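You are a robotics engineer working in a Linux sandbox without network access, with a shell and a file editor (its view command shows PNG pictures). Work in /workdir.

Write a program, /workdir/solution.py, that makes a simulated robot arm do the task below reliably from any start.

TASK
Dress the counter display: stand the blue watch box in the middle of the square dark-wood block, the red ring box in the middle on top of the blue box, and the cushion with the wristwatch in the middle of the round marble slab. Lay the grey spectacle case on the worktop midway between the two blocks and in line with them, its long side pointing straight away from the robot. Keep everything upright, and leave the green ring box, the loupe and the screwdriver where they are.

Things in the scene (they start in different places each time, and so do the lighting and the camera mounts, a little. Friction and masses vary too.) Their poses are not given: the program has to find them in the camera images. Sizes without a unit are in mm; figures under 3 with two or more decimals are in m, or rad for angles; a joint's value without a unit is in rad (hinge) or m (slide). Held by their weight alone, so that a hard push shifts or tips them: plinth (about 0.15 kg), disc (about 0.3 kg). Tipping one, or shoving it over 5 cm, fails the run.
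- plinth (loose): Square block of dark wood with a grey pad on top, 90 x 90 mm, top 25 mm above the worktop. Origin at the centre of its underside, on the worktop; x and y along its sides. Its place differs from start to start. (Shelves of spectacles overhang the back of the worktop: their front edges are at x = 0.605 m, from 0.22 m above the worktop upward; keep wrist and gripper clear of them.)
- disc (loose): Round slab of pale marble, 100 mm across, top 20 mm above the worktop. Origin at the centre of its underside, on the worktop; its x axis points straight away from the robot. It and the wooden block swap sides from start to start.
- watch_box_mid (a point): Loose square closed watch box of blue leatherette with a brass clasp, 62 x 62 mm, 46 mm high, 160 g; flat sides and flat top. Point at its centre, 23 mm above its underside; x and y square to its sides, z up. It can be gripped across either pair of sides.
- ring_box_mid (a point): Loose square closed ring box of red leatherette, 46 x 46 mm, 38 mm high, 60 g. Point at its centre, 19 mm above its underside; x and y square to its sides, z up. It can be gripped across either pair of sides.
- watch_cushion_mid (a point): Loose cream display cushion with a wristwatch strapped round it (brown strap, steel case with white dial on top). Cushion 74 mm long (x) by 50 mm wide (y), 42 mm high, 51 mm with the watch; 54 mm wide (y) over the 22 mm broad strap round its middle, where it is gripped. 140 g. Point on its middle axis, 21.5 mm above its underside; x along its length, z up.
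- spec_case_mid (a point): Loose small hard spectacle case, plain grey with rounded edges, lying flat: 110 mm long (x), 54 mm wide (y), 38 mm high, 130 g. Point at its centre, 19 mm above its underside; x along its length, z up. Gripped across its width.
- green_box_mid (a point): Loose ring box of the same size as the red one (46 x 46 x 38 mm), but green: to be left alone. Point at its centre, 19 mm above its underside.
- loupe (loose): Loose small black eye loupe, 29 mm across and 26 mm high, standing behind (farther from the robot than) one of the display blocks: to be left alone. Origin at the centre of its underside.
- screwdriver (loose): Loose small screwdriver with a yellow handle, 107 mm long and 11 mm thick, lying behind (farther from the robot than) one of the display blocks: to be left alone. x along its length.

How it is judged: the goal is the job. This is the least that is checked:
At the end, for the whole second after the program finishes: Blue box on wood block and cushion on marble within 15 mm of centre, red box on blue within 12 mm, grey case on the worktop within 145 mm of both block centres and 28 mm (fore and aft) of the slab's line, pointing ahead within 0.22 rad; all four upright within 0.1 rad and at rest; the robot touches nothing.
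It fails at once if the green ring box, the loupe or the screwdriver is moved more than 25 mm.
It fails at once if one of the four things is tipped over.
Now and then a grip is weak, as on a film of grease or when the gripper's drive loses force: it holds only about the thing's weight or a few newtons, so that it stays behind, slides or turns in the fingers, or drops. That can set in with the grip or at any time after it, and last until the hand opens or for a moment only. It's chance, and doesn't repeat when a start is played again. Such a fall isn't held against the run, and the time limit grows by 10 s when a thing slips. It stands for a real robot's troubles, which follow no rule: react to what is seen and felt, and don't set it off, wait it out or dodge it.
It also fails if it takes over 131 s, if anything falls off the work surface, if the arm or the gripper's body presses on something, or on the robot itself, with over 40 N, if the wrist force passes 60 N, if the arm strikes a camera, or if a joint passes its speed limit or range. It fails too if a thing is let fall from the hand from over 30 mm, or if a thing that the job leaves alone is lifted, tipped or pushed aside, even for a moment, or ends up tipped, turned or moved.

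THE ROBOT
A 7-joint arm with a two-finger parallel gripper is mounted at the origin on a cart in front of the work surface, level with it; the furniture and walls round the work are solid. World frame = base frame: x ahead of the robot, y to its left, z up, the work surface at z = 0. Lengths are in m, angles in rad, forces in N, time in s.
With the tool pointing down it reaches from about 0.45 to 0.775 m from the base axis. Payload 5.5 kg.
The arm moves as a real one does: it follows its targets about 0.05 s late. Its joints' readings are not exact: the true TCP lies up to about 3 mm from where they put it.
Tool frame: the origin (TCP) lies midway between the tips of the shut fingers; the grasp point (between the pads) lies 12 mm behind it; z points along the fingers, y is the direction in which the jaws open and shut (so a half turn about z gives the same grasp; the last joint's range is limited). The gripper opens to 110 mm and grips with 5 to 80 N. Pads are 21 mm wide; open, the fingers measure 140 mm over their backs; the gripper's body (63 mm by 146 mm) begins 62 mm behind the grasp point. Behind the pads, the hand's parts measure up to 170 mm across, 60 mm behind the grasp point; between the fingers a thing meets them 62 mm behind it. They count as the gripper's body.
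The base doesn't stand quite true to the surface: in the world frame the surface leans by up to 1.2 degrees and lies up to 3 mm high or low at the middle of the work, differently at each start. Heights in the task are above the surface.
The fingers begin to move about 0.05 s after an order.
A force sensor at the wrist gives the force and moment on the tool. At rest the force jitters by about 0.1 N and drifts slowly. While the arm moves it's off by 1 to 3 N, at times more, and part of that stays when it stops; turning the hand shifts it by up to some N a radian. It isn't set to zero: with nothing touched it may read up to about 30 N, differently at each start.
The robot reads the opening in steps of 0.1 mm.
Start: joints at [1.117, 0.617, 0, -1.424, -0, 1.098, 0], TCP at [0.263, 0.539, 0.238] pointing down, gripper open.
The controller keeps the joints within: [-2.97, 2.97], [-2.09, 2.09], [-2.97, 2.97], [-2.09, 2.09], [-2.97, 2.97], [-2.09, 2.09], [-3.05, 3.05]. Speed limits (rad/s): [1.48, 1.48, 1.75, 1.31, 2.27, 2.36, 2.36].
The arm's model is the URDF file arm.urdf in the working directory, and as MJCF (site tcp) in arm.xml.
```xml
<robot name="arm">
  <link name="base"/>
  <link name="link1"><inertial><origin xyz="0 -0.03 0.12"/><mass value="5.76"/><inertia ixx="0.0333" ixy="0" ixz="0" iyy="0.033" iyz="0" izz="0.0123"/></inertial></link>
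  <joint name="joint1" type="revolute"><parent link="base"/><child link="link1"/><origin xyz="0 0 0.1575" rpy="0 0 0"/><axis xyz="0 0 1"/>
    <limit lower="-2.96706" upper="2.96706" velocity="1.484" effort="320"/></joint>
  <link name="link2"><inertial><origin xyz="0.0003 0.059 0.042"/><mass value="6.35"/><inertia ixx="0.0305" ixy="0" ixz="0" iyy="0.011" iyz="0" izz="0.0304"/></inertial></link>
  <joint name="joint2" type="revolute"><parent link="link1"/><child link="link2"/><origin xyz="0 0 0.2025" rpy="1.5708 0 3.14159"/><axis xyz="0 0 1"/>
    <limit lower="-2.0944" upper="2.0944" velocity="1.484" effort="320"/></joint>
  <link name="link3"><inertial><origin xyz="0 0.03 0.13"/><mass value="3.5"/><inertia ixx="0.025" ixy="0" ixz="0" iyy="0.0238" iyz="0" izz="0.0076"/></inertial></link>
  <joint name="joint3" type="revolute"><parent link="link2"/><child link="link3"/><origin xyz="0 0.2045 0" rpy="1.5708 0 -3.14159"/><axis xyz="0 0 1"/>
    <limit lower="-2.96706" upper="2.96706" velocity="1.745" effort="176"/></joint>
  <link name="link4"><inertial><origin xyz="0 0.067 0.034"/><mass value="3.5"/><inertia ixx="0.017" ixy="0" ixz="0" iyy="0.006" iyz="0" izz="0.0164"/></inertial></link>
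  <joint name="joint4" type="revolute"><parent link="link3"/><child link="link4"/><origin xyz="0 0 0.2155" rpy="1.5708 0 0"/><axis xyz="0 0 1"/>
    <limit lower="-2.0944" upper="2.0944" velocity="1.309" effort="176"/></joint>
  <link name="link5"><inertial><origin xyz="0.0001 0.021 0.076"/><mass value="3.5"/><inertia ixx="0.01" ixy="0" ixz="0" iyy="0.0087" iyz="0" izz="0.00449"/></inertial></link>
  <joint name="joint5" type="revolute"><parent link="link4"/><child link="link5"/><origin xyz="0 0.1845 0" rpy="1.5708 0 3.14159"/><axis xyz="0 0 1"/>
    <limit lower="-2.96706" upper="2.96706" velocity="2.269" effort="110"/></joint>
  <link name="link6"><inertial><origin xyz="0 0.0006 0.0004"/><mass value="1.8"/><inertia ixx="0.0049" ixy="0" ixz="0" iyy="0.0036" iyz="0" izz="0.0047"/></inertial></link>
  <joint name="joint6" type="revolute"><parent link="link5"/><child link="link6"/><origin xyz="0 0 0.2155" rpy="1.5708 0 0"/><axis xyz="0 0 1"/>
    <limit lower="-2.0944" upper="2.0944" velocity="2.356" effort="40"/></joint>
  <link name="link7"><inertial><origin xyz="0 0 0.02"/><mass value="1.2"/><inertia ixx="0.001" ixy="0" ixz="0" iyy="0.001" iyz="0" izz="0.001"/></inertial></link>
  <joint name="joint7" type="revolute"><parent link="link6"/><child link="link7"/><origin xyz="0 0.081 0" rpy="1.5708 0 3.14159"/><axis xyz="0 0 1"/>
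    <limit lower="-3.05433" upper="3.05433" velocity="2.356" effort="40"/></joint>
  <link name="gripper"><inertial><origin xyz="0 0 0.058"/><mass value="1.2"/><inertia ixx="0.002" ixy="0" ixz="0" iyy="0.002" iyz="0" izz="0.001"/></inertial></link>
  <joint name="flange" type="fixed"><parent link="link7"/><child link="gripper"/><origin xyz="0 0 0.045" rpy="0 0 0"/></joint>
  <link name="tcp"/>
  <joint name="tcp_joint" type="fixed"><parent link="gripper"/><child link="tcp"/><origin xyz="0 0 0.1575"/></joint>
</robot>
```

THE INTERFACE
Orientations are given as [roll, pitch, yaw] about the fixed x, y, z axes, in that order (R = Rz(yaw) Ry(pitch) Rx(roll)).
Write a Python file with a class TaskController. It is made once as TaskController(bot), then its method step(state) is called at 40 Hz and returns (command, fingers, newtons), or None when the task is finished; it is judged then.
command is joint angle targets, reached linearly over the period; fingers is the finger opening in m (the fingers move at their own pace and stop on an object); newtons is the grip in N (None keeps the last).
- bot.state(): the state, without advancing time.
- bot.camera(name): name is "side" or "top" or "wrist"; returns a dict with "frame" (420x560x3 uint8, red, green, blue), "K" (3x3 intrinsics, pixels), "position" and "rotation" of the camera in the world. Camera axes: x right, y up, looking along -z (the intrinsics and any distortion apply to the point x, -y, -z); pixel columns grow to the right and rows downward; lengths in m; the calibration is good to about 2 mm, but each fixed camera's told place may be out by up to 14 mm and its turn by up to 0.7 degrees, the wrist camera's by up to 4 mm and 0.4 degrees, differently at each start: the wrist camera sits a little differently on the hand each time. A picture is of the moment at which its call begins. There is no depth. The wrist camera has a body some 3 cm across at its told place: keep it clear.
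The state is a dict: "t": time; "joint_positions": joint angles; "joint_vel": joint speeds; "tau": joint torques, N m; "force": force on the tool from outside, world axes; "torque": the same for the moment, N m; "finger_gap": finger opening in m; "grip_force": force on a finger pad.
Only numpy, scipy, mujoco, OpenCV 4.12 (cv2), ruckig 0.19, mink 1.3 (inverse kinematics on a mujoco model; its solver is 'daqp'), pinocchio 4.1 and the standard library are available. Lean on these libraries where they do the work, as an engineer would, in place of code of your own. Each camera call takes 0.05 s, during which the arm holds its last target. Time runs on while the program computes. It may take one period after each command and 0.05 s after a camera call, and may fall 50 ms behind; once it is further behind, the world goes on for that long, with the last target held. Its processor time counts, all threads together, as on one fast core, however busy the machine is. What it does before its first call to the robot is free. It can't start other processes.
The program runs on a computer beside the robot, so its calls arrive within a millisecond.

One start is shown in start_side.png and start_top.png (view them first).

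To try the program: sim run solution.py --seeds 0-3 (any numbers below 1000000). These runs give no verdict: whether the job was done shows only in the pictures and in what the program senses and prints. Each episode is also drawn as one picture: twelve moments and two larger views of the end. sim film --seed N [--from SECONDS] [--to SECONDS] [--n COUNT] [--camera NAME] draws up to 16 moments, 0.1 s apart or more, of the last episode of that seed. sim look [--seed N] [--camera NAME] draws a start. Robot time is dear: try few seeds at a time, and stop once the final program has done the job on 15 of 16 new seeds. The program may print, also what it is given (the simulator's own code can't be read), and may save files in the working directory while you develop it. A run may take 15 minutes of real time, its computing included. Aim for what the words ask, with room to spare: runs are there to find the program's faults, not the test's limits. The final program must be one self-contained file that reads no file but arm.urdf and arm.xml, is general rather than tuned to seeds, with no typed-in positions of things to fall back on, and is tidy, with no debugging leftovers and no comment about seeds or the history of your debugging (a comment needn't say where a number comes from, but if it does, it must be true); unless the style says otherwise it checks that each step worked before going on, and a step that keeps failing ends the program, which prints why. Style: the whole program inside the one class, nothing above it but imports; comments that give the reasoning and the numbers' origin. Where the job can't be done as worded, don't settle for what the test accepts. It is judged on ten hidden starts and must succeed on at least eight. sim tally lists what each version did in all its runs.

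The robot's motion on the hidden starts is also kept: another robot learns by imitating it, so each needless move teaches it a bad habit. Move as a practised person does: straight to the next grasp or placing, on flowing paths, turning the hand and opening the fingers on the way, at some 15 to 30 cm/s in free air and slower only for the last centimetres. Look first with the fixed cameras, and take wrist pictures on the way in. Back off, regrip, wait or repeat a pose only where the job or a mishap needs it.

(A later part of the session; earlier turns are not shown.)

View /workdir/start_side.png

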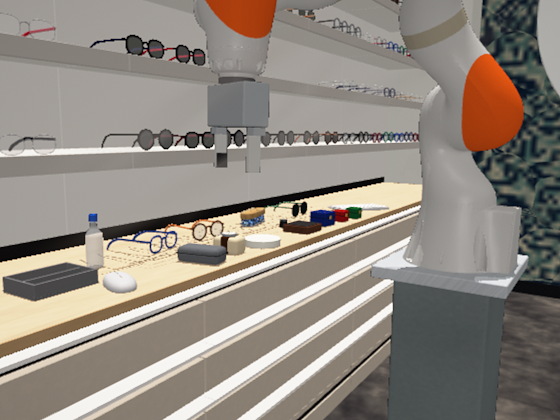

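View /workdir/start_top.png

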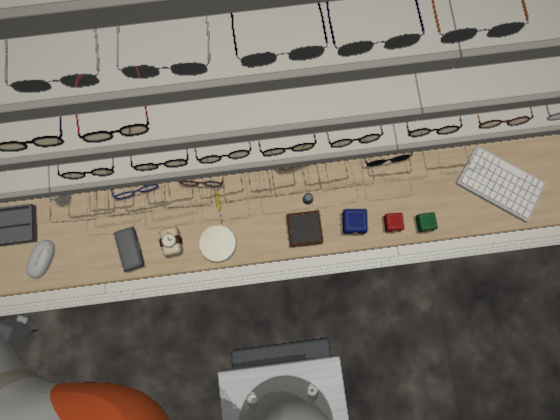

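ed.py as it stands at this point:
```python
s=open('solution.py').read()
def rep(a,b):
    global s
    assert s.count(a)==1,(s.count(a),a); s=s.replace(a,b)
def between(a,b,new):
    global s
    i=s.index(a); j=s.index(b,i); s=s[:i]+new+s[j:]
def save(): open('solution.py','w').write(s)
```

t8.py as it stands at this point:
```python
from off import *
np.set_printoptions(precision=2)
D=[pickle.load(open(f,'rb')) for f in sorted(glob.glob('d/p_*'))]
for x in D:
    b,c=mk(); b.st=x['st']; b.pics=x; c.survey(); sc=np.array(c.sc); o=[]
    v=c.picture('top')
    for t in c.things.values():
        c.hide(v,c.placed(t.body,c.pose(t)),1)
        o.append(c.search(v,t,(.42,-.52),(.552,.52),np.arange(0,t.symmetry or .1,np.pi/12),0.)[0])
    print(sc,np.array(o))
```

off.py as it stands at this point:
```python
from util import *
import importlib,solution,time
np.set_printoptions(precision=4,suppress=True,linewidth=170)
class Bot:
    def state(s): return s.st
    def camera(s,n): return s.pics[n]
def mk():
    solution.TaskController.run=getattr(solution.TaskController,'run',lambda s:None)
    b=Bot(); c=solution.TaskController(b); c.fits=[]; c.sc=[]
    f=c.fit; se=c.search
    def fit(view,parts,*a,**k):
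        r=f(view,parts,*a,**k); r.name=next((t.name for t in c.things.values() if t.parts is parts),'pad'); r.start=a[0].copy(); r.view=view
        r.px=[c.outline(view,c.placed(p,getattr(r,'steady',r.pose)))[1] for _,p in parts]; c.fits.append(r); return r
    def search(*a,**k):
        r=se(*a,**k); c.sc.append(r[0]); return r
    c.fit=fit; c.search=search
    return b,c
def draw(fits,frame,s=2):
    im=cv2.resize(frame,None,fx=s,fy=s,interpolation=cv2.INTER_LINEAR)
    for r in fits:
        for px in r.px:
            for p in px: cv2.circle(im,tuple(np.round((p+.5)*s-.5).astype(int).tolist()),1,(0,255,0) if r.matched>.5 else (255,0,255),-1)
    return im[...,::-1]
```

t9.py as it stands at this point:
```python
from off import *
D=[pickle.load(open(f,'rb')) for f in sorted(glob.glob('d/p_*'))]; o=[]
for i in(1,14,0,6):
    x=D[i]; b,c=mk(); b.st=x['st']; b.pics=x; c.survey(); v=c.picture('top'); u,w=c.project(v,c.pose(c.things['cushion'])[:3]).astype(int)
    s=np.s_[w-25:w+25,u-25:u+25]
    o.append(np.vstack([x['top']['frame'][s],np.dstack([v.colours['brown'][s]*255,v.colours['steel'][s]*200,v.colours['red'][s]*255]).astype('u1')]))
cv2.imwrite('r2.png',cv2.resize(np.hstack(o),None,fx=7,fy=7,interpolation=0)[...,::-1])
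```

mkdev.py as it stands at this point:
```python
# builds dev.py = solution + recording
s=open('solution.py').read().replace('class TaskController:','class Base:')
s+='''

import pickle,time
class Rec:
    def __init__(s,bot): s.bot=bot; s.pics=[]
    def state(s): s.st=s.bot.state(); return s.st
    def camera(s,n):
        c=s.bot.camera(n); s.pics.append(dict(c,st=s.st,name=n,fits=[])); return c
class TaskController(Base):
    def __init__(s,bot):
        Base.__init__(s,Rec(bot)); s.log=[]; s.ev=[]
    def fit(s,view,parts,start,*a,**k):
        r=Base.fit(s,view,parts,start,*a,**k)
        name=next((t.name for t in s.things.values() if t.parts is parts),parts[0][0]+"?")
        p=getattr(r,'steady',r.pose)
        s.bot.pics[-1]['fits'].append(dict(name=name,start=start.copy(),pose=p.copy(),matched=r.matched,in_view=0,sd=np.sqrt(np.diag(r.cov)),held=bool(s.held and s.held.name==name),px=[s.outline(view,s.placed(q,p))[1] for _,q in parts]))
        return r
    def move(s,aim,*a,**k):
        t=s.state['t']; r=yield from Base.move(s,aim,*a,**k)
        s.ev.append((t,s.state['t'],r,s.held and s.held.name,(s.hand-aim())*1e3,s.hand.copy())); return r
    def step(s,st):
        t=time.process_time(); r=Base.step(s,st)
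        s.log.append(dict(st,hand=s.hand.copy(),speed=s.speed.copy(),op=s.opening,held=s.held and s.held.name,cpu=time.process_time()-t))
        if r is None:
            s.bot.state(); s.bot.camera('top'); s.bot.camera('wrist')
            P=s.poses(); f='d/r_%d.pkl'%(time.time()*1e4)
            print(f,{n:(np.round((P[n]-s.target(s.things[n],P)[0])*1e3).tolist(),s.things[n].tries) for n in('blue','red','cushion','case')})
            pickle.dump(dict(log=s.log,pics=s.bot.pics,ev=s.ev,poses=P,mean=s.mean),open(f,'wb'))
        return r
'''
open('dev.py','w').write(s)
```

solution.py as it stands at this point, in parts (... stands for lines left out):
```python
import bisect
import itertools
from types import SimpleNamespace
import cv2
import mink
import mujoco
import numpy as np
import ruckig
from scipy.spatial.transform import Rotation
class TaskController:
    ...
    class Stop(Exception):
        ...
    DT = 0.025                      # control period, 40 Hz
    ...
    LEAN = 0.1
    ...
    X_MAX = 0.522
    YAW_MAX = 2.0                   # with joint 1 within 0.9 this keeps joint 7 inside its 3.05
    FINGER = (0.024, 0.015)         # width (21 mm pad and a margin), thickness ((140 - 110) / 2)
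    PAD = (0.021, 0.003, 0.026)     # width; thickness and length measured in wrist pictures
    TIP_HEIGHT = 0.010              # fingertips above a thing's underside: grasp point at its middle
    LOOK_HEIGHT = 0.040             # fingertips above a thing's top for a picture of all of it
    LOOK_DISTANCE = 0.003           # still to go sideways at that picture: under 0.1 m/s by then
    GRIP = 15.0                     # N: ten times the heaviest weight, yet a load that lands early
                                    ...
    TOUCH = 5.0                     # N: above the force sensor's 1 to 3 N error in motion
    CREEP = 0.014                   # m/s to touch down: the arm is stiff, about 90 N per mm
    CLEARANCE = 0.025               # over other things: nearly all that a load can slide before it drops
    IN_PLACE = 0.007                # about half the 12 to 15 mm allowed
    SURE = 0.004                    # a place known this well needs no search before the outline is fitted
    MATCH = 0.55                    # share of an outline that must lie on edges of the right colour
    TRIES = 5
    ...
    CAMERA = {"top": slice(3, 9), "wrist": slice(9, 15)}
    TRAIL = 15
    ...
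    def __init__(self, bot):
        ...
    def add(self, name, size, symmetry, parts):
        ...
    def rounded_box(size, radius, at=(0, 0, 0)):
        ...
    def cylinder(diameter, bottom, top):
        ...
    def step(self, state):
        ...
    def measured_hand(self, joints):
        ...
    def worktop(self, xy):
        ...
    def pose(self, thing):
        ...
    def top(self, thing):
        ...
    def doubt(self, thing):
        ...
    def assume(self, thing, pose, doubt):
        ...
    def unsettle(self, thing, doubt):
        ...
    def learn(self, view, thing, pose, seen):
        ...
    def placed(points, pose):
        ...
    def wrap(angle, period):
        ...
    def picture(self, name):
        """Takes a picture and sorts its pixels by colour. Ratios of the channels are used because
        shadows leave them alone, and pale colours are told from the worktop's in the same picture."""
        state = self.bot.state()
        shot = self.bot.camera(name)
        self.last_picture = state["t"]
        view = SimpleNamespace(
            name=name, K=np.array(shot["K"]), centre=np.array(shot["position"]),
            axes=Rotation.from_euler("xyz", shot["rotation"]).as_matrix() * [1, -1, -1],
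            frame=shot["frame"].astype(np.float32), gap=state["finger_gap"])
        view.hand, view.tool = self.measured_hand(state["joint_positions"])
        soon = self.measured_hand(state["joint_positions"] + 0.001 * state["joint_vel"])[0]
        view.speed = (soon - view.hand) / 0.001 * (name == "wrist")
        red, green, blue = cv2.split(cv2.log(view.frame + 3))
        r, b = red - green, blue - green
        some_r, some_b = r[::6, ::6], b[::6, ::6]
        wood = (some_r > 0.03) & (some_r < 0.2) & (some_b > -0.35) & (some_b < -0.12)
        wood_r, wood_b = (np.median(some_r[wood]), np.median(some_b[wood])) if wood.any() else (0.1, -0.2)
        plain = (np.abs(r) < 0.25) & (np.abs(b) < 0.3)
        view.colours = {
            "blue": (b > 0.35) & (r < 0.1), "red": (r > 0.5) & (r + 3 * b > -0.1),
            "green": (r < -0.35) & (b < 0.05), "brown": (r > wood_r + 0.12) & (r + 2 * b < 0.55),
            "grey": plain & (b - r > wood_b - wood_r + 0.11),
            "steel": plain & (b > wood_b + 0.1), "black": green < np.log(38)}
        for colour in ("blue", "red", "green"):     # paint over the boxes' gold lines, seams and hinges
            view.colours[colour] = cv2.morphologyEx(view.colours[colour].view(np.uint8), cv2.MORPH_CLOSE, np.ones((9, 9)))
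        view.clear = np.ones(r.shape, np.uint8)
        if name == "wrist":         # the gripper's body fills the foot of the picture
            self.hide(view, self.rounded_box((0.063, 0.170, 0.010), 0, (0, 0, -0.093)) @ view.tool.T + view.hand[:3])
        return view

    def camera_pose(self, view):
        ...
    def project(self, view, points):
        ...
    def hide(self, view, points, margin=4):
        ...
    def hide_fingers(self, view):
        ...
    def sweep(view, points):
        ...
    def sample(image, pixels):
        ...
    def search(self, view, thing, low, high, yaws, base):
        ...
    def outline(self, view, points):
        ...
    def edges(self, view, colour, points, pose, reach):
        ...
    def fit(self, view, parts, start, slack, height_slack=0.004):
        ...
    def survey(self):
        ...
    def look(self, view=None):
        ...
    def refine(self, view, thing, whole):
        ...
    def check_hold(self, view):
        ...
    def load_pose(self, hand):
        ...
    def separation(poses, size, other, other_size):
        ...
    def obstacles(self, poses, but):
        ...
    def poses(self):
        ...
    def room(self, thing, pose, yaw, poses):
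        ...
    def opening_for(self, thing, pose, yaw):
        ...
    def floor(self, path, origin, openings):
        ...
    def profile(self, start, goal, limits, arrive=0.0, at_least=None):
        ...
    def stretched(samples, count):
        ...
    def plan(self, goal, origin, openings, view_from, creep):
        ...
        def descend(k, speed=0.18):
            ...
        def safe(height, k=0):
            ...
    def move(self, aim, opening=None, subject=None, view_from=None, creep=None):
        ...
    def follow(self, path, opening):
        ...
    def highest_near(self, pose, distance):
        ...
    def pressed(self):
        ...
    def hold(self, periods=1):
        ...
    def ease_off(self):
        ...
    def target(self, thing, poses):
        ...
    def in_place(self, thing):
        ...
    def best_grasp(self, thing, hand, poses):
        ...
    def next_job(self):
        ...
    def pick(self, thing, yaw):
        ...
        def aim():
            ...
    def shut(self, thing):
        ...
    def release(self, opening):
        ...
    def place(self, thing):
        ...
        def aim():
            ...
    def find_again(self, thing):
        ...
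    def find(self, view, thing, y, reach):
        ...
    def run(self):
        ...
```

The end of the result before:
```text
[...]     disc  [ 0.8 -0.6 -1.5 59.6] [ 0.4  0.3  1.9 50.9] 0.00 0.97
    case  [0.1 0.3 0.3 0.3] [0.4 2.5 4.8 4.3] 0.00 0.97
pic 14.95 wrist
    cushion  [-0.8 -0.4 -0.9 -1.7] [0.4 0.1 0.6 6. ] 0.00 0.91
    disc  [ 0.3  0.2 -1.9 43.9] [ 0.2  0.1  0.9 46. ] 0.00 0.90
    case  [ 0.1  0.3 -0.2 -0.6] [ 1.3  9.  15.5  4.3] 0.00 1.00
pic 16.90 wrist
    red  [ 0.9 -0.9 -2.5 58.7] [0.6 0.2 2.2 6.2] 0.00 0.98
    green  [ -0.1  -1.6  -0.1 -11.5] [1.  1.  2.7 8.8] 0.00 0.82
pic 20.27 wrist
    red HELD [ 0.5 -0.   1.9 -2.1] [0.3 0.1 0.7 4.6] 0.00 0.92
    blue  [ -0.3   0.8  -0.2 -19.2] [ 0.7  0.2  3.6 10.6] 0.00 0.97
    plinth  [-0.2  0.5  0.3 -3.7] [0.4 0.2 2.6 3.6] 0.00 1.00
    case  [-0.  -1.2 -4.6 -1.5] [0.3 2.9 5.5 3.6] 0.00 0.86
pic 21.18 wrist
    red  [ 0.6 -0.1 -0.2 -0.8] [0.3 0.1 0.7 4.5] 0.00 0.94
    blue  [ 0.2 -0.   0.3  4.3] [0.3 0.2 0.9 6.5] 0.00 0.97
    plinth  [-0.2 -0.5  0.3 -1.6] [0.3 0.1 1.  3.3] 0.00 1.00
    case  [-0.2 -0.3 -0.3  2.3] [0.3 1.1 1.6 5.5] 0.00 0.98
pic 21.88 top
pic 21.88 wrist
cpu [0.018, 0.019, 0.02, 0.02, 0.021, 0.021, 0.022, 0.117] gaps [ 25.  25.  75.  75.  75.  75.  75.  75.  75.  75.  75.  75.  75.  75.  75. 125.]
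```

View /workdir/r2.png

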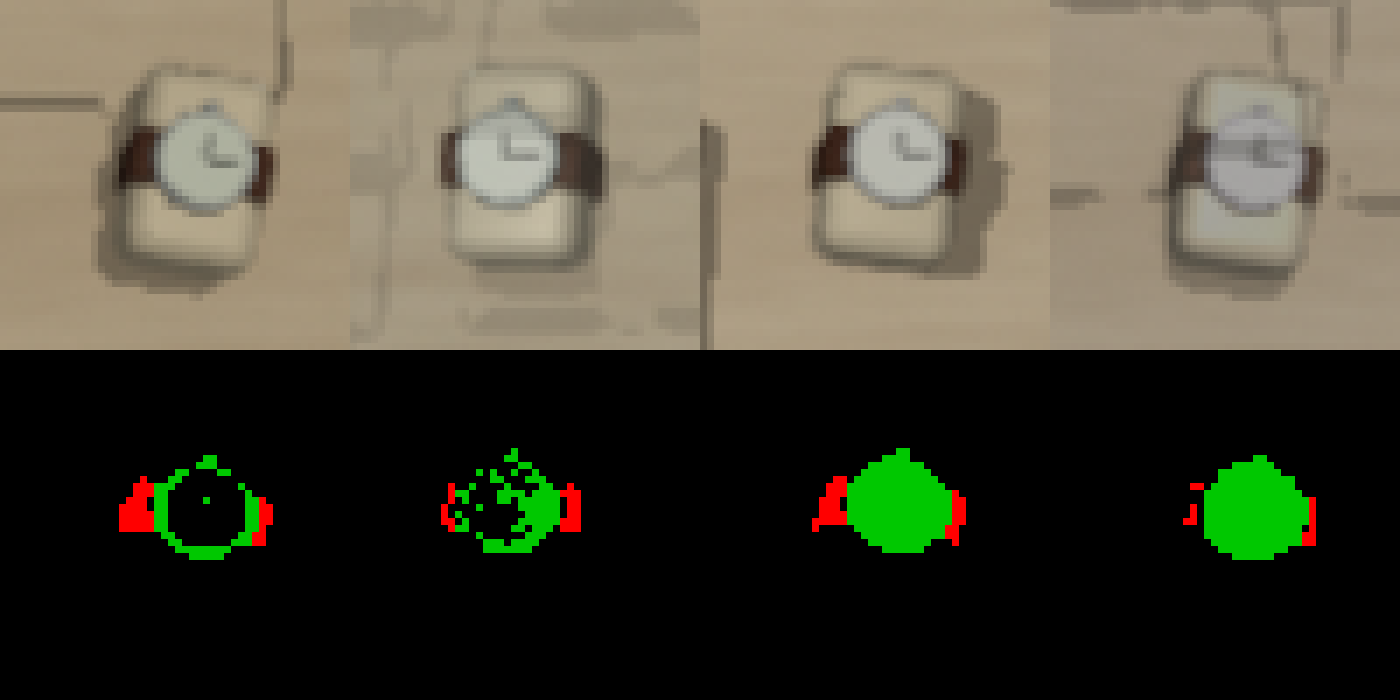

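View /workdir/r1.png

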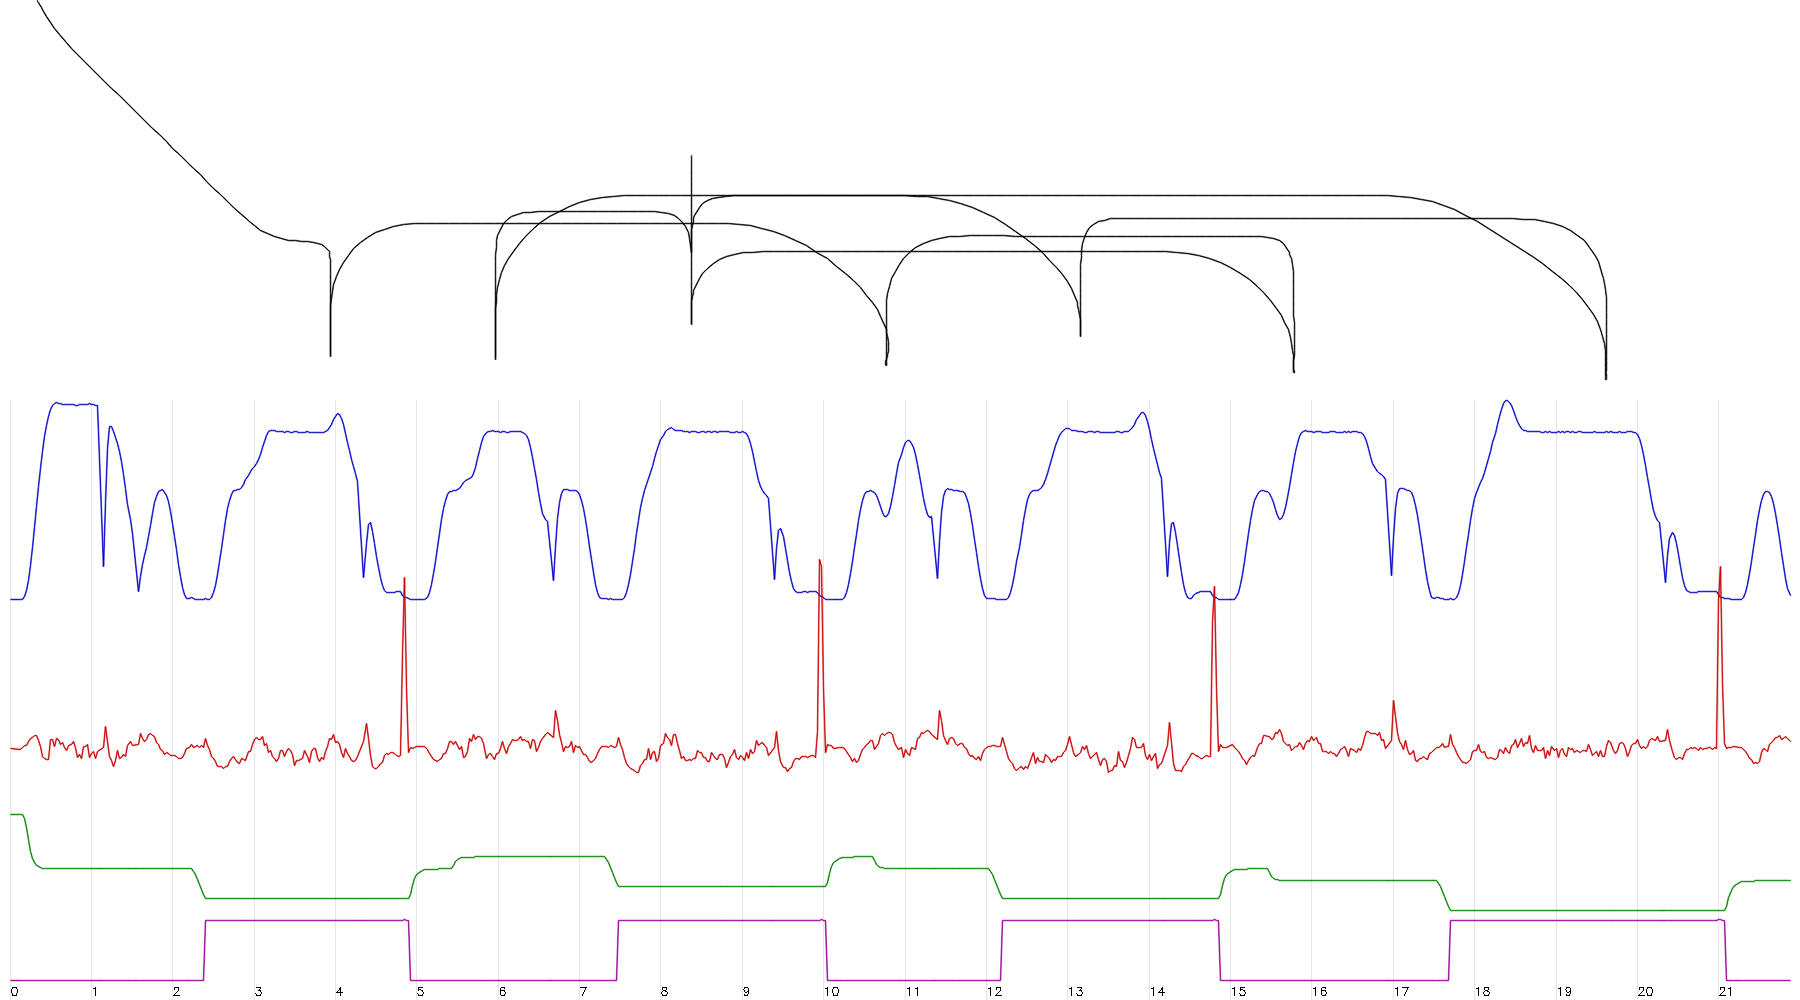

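```bash
cd /workdir; python - <<'E'
from ed import *
rep('"steel": plain & (b > wood_b + 0.1)','"steel": plain & (b - r / 2 > wood_b - wood_r / 2 + 0.11)')
rep("(r > wood_r + 0.12)","(r > wood_r + 0.08)")
save()
E
python t8.py | cut -c1-80; cat > mkinj.py <<'E'
s=open('dev.py').read().replace('class TaskController(Base):','class Dev(Base):')
s+='''
class TaskController(Dev):
    n=0; done=False; which=None
    def step(s,st):
        r=Dev.step(s,st)
        if s.which is None:
            g=np.random.default_rng(int(abs(st['force'][0])*1e5)); s.which=g.choice(['blue','red','case','cushion']); s.at=g.uniform(.03,.25)
        if r and s.held and s.held.name==s.which and not s.done:
            left=np.linalg.norm(s.target(s.held,s.poses())[0][:2]-s.hand[:2])
            if left<s.at and np.linalg.norm(s.speed[:2])>.05: s.done=True; s.n=4; s.w=s.held.size[1]; print('INJECT',s.which,round(st['t'],2),s.hand.round(3))
        if r and s.n>0:
            s.n-=1; return r[0],s.w+.004,r[2]
        return r
'''
open('inj.py','w').write(s)
E
python mkdev.py; python mkinj.py; sim run inj.py --seeds 20-23 | grep -v drawn
```

```text
[0.7  1.   0.96 0.98 0.93 0.88 0.73] [0.31 0.54 0.   0.   0.   0.21 0.04]
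[0.73 0.99 0.94 0.95 0.92 0.92 0.74] [0.33 0.54 0.   0.   0.   0.21 0.21]
[0.79 0.99 0.95 0.95 0.97 0.95 0.68] [0.33 0.52 0.   0.   0.   0.22 0.04]
[0.81 0.99 0.97 0.94 0.95 0.95 0.62] [0.31 0.51 0.   0.   0.   0.21 0.08]
[0.69 0.98 0.94 0.94 0.94 0.97 0.68] [0.33 0.52 0.   0.   0.   0.31 0.18]
[0.73 0.99 0.98 0.94 0.93 0.92 0.77] [0.33 0.53 0.   0.   0.   0.25 0.22]
[0.68 0.99 0.9  0.88 0.72 0.93 0.6 ] [0.32 0.54 0.   0.   0.   0.33 0.05]
[0.71 0.99 0.9  0.97 0.98 0.9  0.73] [0.31 0.52 0.   0.   0.   0.22 0.04]
[0.77 0.99 0.94 0.93 0.96 0.97 0.63] [0.32 0.53 0.   0.   0.   0.22 0.07]
[0.77 0.99 0.96 0.95 0.96 0.98 0.78] [0.32 0.53 0.   0.   0.   0.34 0.11]
[0.74 0.99 0.9  0.96 0.95 0.88 0.71] [0.32 0.52 0.   0.   0.   0.21 0.1 ]
[0.73 0.99 0.89 0.96 0.98 0.96 0.76] [0.33 0.52 0.   0.   0.   0.22 0.22]
[0.67 0.99 0.97 0.92 0.96 0.94 0.68] [0.34 0.54 0.   0.   0.   0.22 0.08]
[0.69 0.97 0.95 0.98 0.94 0.92 0.7 ] [0.32 0.53 0.   0.   0.   0.21 0.09]
[0.74 0.99 0.9  0.94 0.8  0.92 0.7 ] [0.33 0.53 0.   0.   0.   0.21 0.06]
[0.65 0.99 0.85 0.88 0.78 0.87 0.68] [0.32 0.54 0.   0.   0.   0.28 0.06]
seed 20: ran (1.45 s)
  peaks (forces smoothed over 0.04 s; joint_speed as a share of its limit): {'wrist_N': 0.02, 'joint_speed': 0.0}
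  printed:
    Stopped: the top camera doesn't show the green
    d/r_17992188910736.pkl {'blue': ([5.0, 381.0, -25.0, -113.0], 0), 'red': ([-3.0, -613.0, -71.0, 108.0], 0), 'cushion': ([-477.0, -107.0, -20.0, 0.0], 0), 'case': ([-479.0, 17.0, -0.0, 0.0], 0)}
seed 21: ran (24.67 s, 0.05 s of it while the program computed)
  peaks (forces smoothed over 0.04 s; joint_speed as a share of its limit): {'wrist_N': 23.33, 'joint_speed': 0.77}
  printed:
    INJECT cushion 12.45 [ 0.49  -0.241  0.039 -0.135  0.1  ]
    The cushion slipped out of the fingers
    The display is dressed
    d/r_17992189060319.pkl {'blue': ([-0.0, -1.0, 0.0, -1.0], 1), 'red': ([0.0, -0.0, 0.0, -2.0], 1), 'cushion': ([-0.0, -0.0, 0.0, -5.0], 2), 'case': ([-0.0, -1.0, 0.0, -8.0], 1)}
seed 22: ran (25.68 s, 0.06 s of it while the program computed)
  peaks (forces smoothed over 0.04 s; joint_speed as a share of its limit): {'wrist_N': 24.23, 'joint_speed': 0.41}
  printed:
    INJECT red 18.78 [ 0.48  -0.195  0.114  0.037  0.1  ]
    The red slipped out of the fingers
    The red isn't where it was thought to be
    Stopped: the red has fallen on its side
    d/r_17992189088503.pkl {'blue': ([-0.0, -0.0, -0.0, 2.0], 2), 'red': ([-8.0, -160.0, -70.0, 38.0], 2), 'cushion': ([0.0, 0.0, -0.0, -6.0], 1), 'case': ([-1.0, -0.0, 0.0, -2.0], 1)}
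seed 23: ran (23.68 s, 0.06 s of it while the program computed)
  peaks (forces smoothed over 0.04 s; joint_speed as a share of its limit): {'wrist_N': 19.24, 'joint_speed': 0.46}
  printed:
    INJECT blue 11.61 [ 0.495 -0.247  0.041 -0.163  0.1  ]
    The blue slipped out of the fingers
    The display is dressed
    d/r_17992189051705.pkl {'blue': ([0.0, -0.0, 0.0, 2.0], 2), 'red': ([1.0, 0.0, -0.0, -2.0], 1), 'cushion': ([-0.0, 0.0, -0.0, -0.0], 1), 'case': ([-1.0, -0.0, 0.0, 3.0], 1)}
4 run
```

```bash
cd /workdir; cat > t9.py <<'E'
from off import *
D=pickle.load(open('d/r_17992188910736.pkl','rb')); p=D['pics'][0]
b,c=mk(); b.st=p['st']; b.pics={'top':p}; v=c.picture('top')
s=np.s_[160:300,60:500]
cv2.imwrite('r2.png',cv2.resize(np.vstack([p['frame'][s],np.dstack([v.colours['red'][s]*255+v.colours['brown'][s]*120,v.colours['green'][s]*200,v.colours['blue'][s]*255+v.colours['grey'][s]*100]).astype('u1')]),None,fx=3.5,fy=3.5,interpolation=0)[...,::-1])
for r in p['fits']:
    u,w=r['px'][0].mean(0).astype(int); print(r['name'],r['matched'],p['frame'][w,u-8:u+9:4].tolist())
E
python t9.py; python show.py d/r_17992189088503.pkl
```

View /workdir/r2.png

View /workdir/r0.png

```text
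plinth 1.0 [[47, 45, 44], [48, 46, 45], [47, 44, 45], [48, 46, 45], [48, 46, 45]]
disc 1.0 [[160, 155, 149], [160, 155, 150], [162, 157, 152], [163, 158, 152], [164, 158, 153]]
blue 1.0 [[22, 35, 82], [23, 36, 82], [22, 35, 83], [23, 35, 83], [23, 37, 84]]
red 0.8260869565217391 [[77, 55, 48], [113, 58, 52], [114, 58, 53], [115, 59, 53], [117, 62, 55]]
green 0.0 [[58, 79, 56], [56, 78, 55], [62, 83, 56], [143, 132, 111], [145, 133, 113]]
0.00-2.48 arrived None [ 0.  0.  0. -0.  0.] [494.5 253.4   8.6 -39.9 100. ]
2.71-4.71 touched case [ 0.  -0.   0.3  0.   0. ] [484.8   3.3   9.    0.  100. ]
4.88-7.16 arrived None [ 0.  0. -0. -0.  0.] [ 492.2 -251.    10.5  -36.4  100. ]
7.38-9.83 touched cushion [ 0.  0. -2.  0.  0.] [483.8 117.7  27.5  -0.  100. ]
10.01-12.26 arrived None [ 0.  0. -0.  0.  0.] [487.1 356.3   8.3  -8.4 100. ]
12.48-15.26 touched blue [0. 0. 0. 0. 0.] [ 486.2 -110.4   34.9   65.5  100. ]
15.43-17.63 arrived None [0. 0. 0. 0. 0.] [ 469.9 -350.8   11.1  -16.7  100. ]
17.86-19.01 lost red [ -2.1 -31.2  33.  -10.7   0. ] [ 483.7 -141.5  114.1   55.1  100. ]
19.01-19.46 arrived None [0. 0. 0. 0. 0.] [486.6 -97.2 131.1  55.1 100. ]
19.46-20.46 arrived None [ 0.  0. -0. -0.  0.] [ 485.7 -102.2   35.    63.6  100. ]
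20.68-21.76 touched blue [ 0.   0.  -0.8  0.   0. ] [ 486.2 -110.3   34.3   69.   100. ]
21.93-23.31 unseen None [ 0.7  2.2 67.5 -3.2  0. ] [ 478.4 -268.    78.3  102.   100. ]
23.31-24.18 arrived None [0. 0. 0. 0. 0.] [ 477.6 -270.2   98.8  102.   100. ]
pic 0.00 top
pic 0.11 wrist
    black?  [-1.7 -0.6 -1.2  2.3] [0.1 0.1 0.1 1.5] 0.00 1.00
pic 1.41 wrist
    blue  [ 1.5 -1.  -1.5  9.3] [0.1 0.2 2.  3.4] 0.00 1.00
    case  [2.4 0.4 0.5 9.9] [0.1 0.4 0.9 2.9] 0.00 0.98
pic 1.81 wrist
    case  [ 0.5 -0.9 -0.3  0.8] [0.3 0.1 1.2 2.7] 0.00 0.96
    blue  [ 0.1 -1.2  0.1 -1.2] [0.6 0.9 1.8 4.9] 0.00 0.99
    disc  [  0.6  -1.4  -1.5 -20.3] [ 0.5  1.   1.5 52.3] 0.00 0.98
pic 4.11 wrist
    case HELD [-0.7  0.1  0.5 -0. ] [0.2 0.3 0.7 8.3] 0.00 0.83
    disc  [-0.6  0.5  0.2 32.2] [ 0.3  0.5  0.9 46.8] 0.00 0.93
    plinth  [1.5 2.  0.1 3.5] [0.4 0.8 1.5 3.2] 0.00 1.00
pic 4.88 wrist
    case  [-0.7  0.1  1.8  0.2] [0.2 0.1 0.7 3.2] 0.00 0.82
    disc  [  0.   -0.9   3.  -47.1] [ 0.5  1.3  2.7 53.4] 0.00 1.00
pic 6.48 wrist
    cushion  [ 1.8 -0.6  1.2  6.1] [0.7 0.1 2.1 7.2] 0.00 0.95
    red  [  0.7  -0.7   1.  -18.9] [0.9 1.3 2.4 7.9] 0.00 0.95
    plinth  [ 0.  -0.5 -1.1 -1.8] [0.4 0.8 1.3 3.1] 0.00 1.00
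pic 9.21 wrist
    cushion HELD [-0.5  0.1 -0.2 -4.9] [0.3 0.1 0.6 5.6] 0.00 0.93
    disc  [  0.5  -0.1  -1.6 -29.1] [ 0.4  0.3  2.2 56.9] 0.00 1.00
    case  [ 0.4 -0.8 -0.8  0.8] [ 0.7  6.7 14.1  4.5] 0.00 1.00
pic 10.01 wrist
    cushion  [-0.4  0.1 -1.4 -6. ] [0.4 0.1 0.6 5.8] 0.00 0.93
    disc  [ 0.   0.1 -2.6  8.3] [ 0.3  0.1  0.9 44.4] 0.00 0.90
    case  [ 0.  -0.2 -0.3  1.6] [ 0.9  7.7 13.8  5.1] 0.00 1.00
pic 11.63 wrist
    blue  [-0.1 -0.2 -1.2 -0.2] [0.5 0.1 1.6 4. ] 0.00 0.98
pic 14.66 wrist
    blue HELD [-0.4  0.1  0.   3.3] [0.3 0.1 0.5 4.7] 0.00 0.84
    plinth  [0.3 0.4 1.5 0.5] [0.3 0.3 1.7 3.2] 0.00 1.00
    case  [ 0.3 -0.3  0.8 -3.4] [0.4 2.1 4.2 2.7] 0.00 0.80
pic 15.43 wrist
    blue  [-0.4  0.1  0.8  0.3] [0.3 0.1 0.5 4.8] 0.00 0.97
    plinth  [0.  0.1 0.1 0.2] [0.2 0.1 0.7 2.4] 0.00 1.00
    case  [-0.1  0.2 -0.2 -2.8] [ 0.8  5.1 11.4  4.3] 0.00 1.00
pic 17.03 wrist
    red  [-0.   0.1 -0.6  0. ] [0.7 0.2 2.1 5.6] 0.00 0.99
    green  [-0.2 -0.2  0.9  8.6] [0.3 1.1 2.  5.8] 0.00 0.91
pic 19.46 wrist
pic 19.51 top
pic 19.71 wrist
    blue  [-0.1  0.2 -0.5 -1.2] [0.5 0.1 1.6 4.4] 0.00 0.98
    plinth  [ 2.   7.2 30.3 -2.2] [0.4 0.2 1.5 3.8] 0.00 0.56
    plinth  [ 2.2  5.3 30.4 -2.3] [0.4 0.2 1.5 3.8] 0.00 0.56
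    case  [ 0.5 -1.1  1.1 -1.2] [0.4 1.1 3.  3.7] 0.00 0.94
    red  [ -2.6 -15.7 -16.1  39.7] [ 1.   2.2  3.4 12.6] 0.00 0.77
    disc  [  0.2  -1.5   2.3 -12.7] [ 0.7  1.7  2.8 70.2] 0.00 1.00
pic 21.03 wrist
    blue HELD [-0.1  0.   1.2  2.7] [0.3 0.1 0.5 4.8] 0.00 0.85
    plinth  [ 0.1 -0.   1.1  3.7] [0.3 0.2 1.5 3.3] 0.00 1.00
    case  [-0.   0.4 -0.  -2.3] [0.3 0.7 1.3 3.7] 0.00 0.88
pic 21.93 wrist
    blue  [-0.2  0.1  0.5 -0.8] [0.3 0.1 0.5 4.6] 0.00 0.97
    plinth  [ 0.1  0.1 -0.  -2.7] [0.2 0.1 0.6 2.4] 0.00 1.00
    case  [-0.2  0.4 -0.1 -2.5] [ 0.8  5.  11.1  4.3] 0.00 1.00
pic 22.88 wrist
    blue  [-0.1 -0.1 -0.8 -2.3] [0.4 0.5 1.4 4.8] 0.00 0.99
    plinth  [ 0.2 -0.6  0.5 -2.7] [0.3 0.4 1.5 2.8] 0.00 1.00
    red  [ -4.3   4.6 -15.   37.1] [ 1.2  1.8  4.1 16. ] 0.00 0.53
    case  [-0.  -1.2  1.9 -4.8] [0.4 2.5 2.1 5.1] 0.00 0.90
pic 23.31 wrist
    red  [ -2.7  -2.5 -15.9  30.6] [ 1.   0.4  3.4 10.2] 0.00 0.50
    blue  [-0.2 -0.4 -0.5 -0.8] [0.5 1.2 1.4 8.8] 0.00 0.89
    plinth  [-0.1 -0.3 -0.2 -1.5] [0.3 1.  1.1 3.7] 0.00 1.00
    green  [ 0.1 -0.6 -0.9 -1. ] [ 0.9  2.9  3.8 14.2] 0.00 1.00
pic 24.18 wrist
    red  [ -0.6  -0.5 -11.5  34.5] [ 0.7  0.3  2.3 19. ] 0.00 0.34
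    blue  [-0.4  0.2 -1.   3.3] [0.5 1.  1.6 9.1] 0.00 0.86
    plinth  [ 0.  -0.2 -0.4 -3. ] [0.3 0.8 1.2 3.6] 0.00 1.00
    green  [ 0.  -0.4 -0.4  3.4] [ 0.6  2.   2.8 14.4] 0.00 0.94
pic 24.23 wrist
    red?  [  -0.2    0.4  -12.3 -113.5] [ 0.7  0.3  2.3 18.4] 0.00 0.36
    red?  [ -2.8   0.3 -18.  -65.3] [ 0.8  0.2  2.5 13.1] 0.00 0.61
    red?  [ -6.2  -4.2 -29.3 -77.8] [ 0.8  0.3  2.7 11.7] 0.00 0.61
    red?  [ -1.7  -0.2 -15.3 -67.8] [ 0.8  0.2  2.5 14. ] 0.00 0.42
    red?  [ -4.9  -3.4 -27.1 -66.5] [ 0.9  0.3  2.8 12.2] 0.00 0.49
    red?  [  -1.5    1.4  -13.9 -170.2] [ 0.8  0.3  2.5 14.7] 0.00 0.44
    red?  [   2.1    0.9   -1.4 -123. ] [0.7 0.2 2.1 9. ] 0.00 0.60
    red?  [  -2.7    0.8  -17.3 -159.2] [ 0.8  0.2  2.5 12.9] 0.00 0.61
    red?  [  -1.4    0.4   -5.5 -116.9] [ 0.7  0.3  2.5 12.5] 0.00 0.33
    red?  [  -4.8   -7.9  -31.6 -106.2] [ 0.8  0.3  2.6 10.3] 0.00 0.61
    red?  [   4.9    1.3    4.5 -123. ] [0.6 0.1 1.9 6.6] 0.00 0.98
pic 24.28 top
pic 24.28 wrist
cpu [0.021, 0.022, 0.022, 0.023, 0.033, 0.059, 0.088, 0.136] gaps [ 75.   75.   75.   75.   75.   75.   75.   75.   75.   75.   75.   75.   75.   75.  125.  183.3]
```

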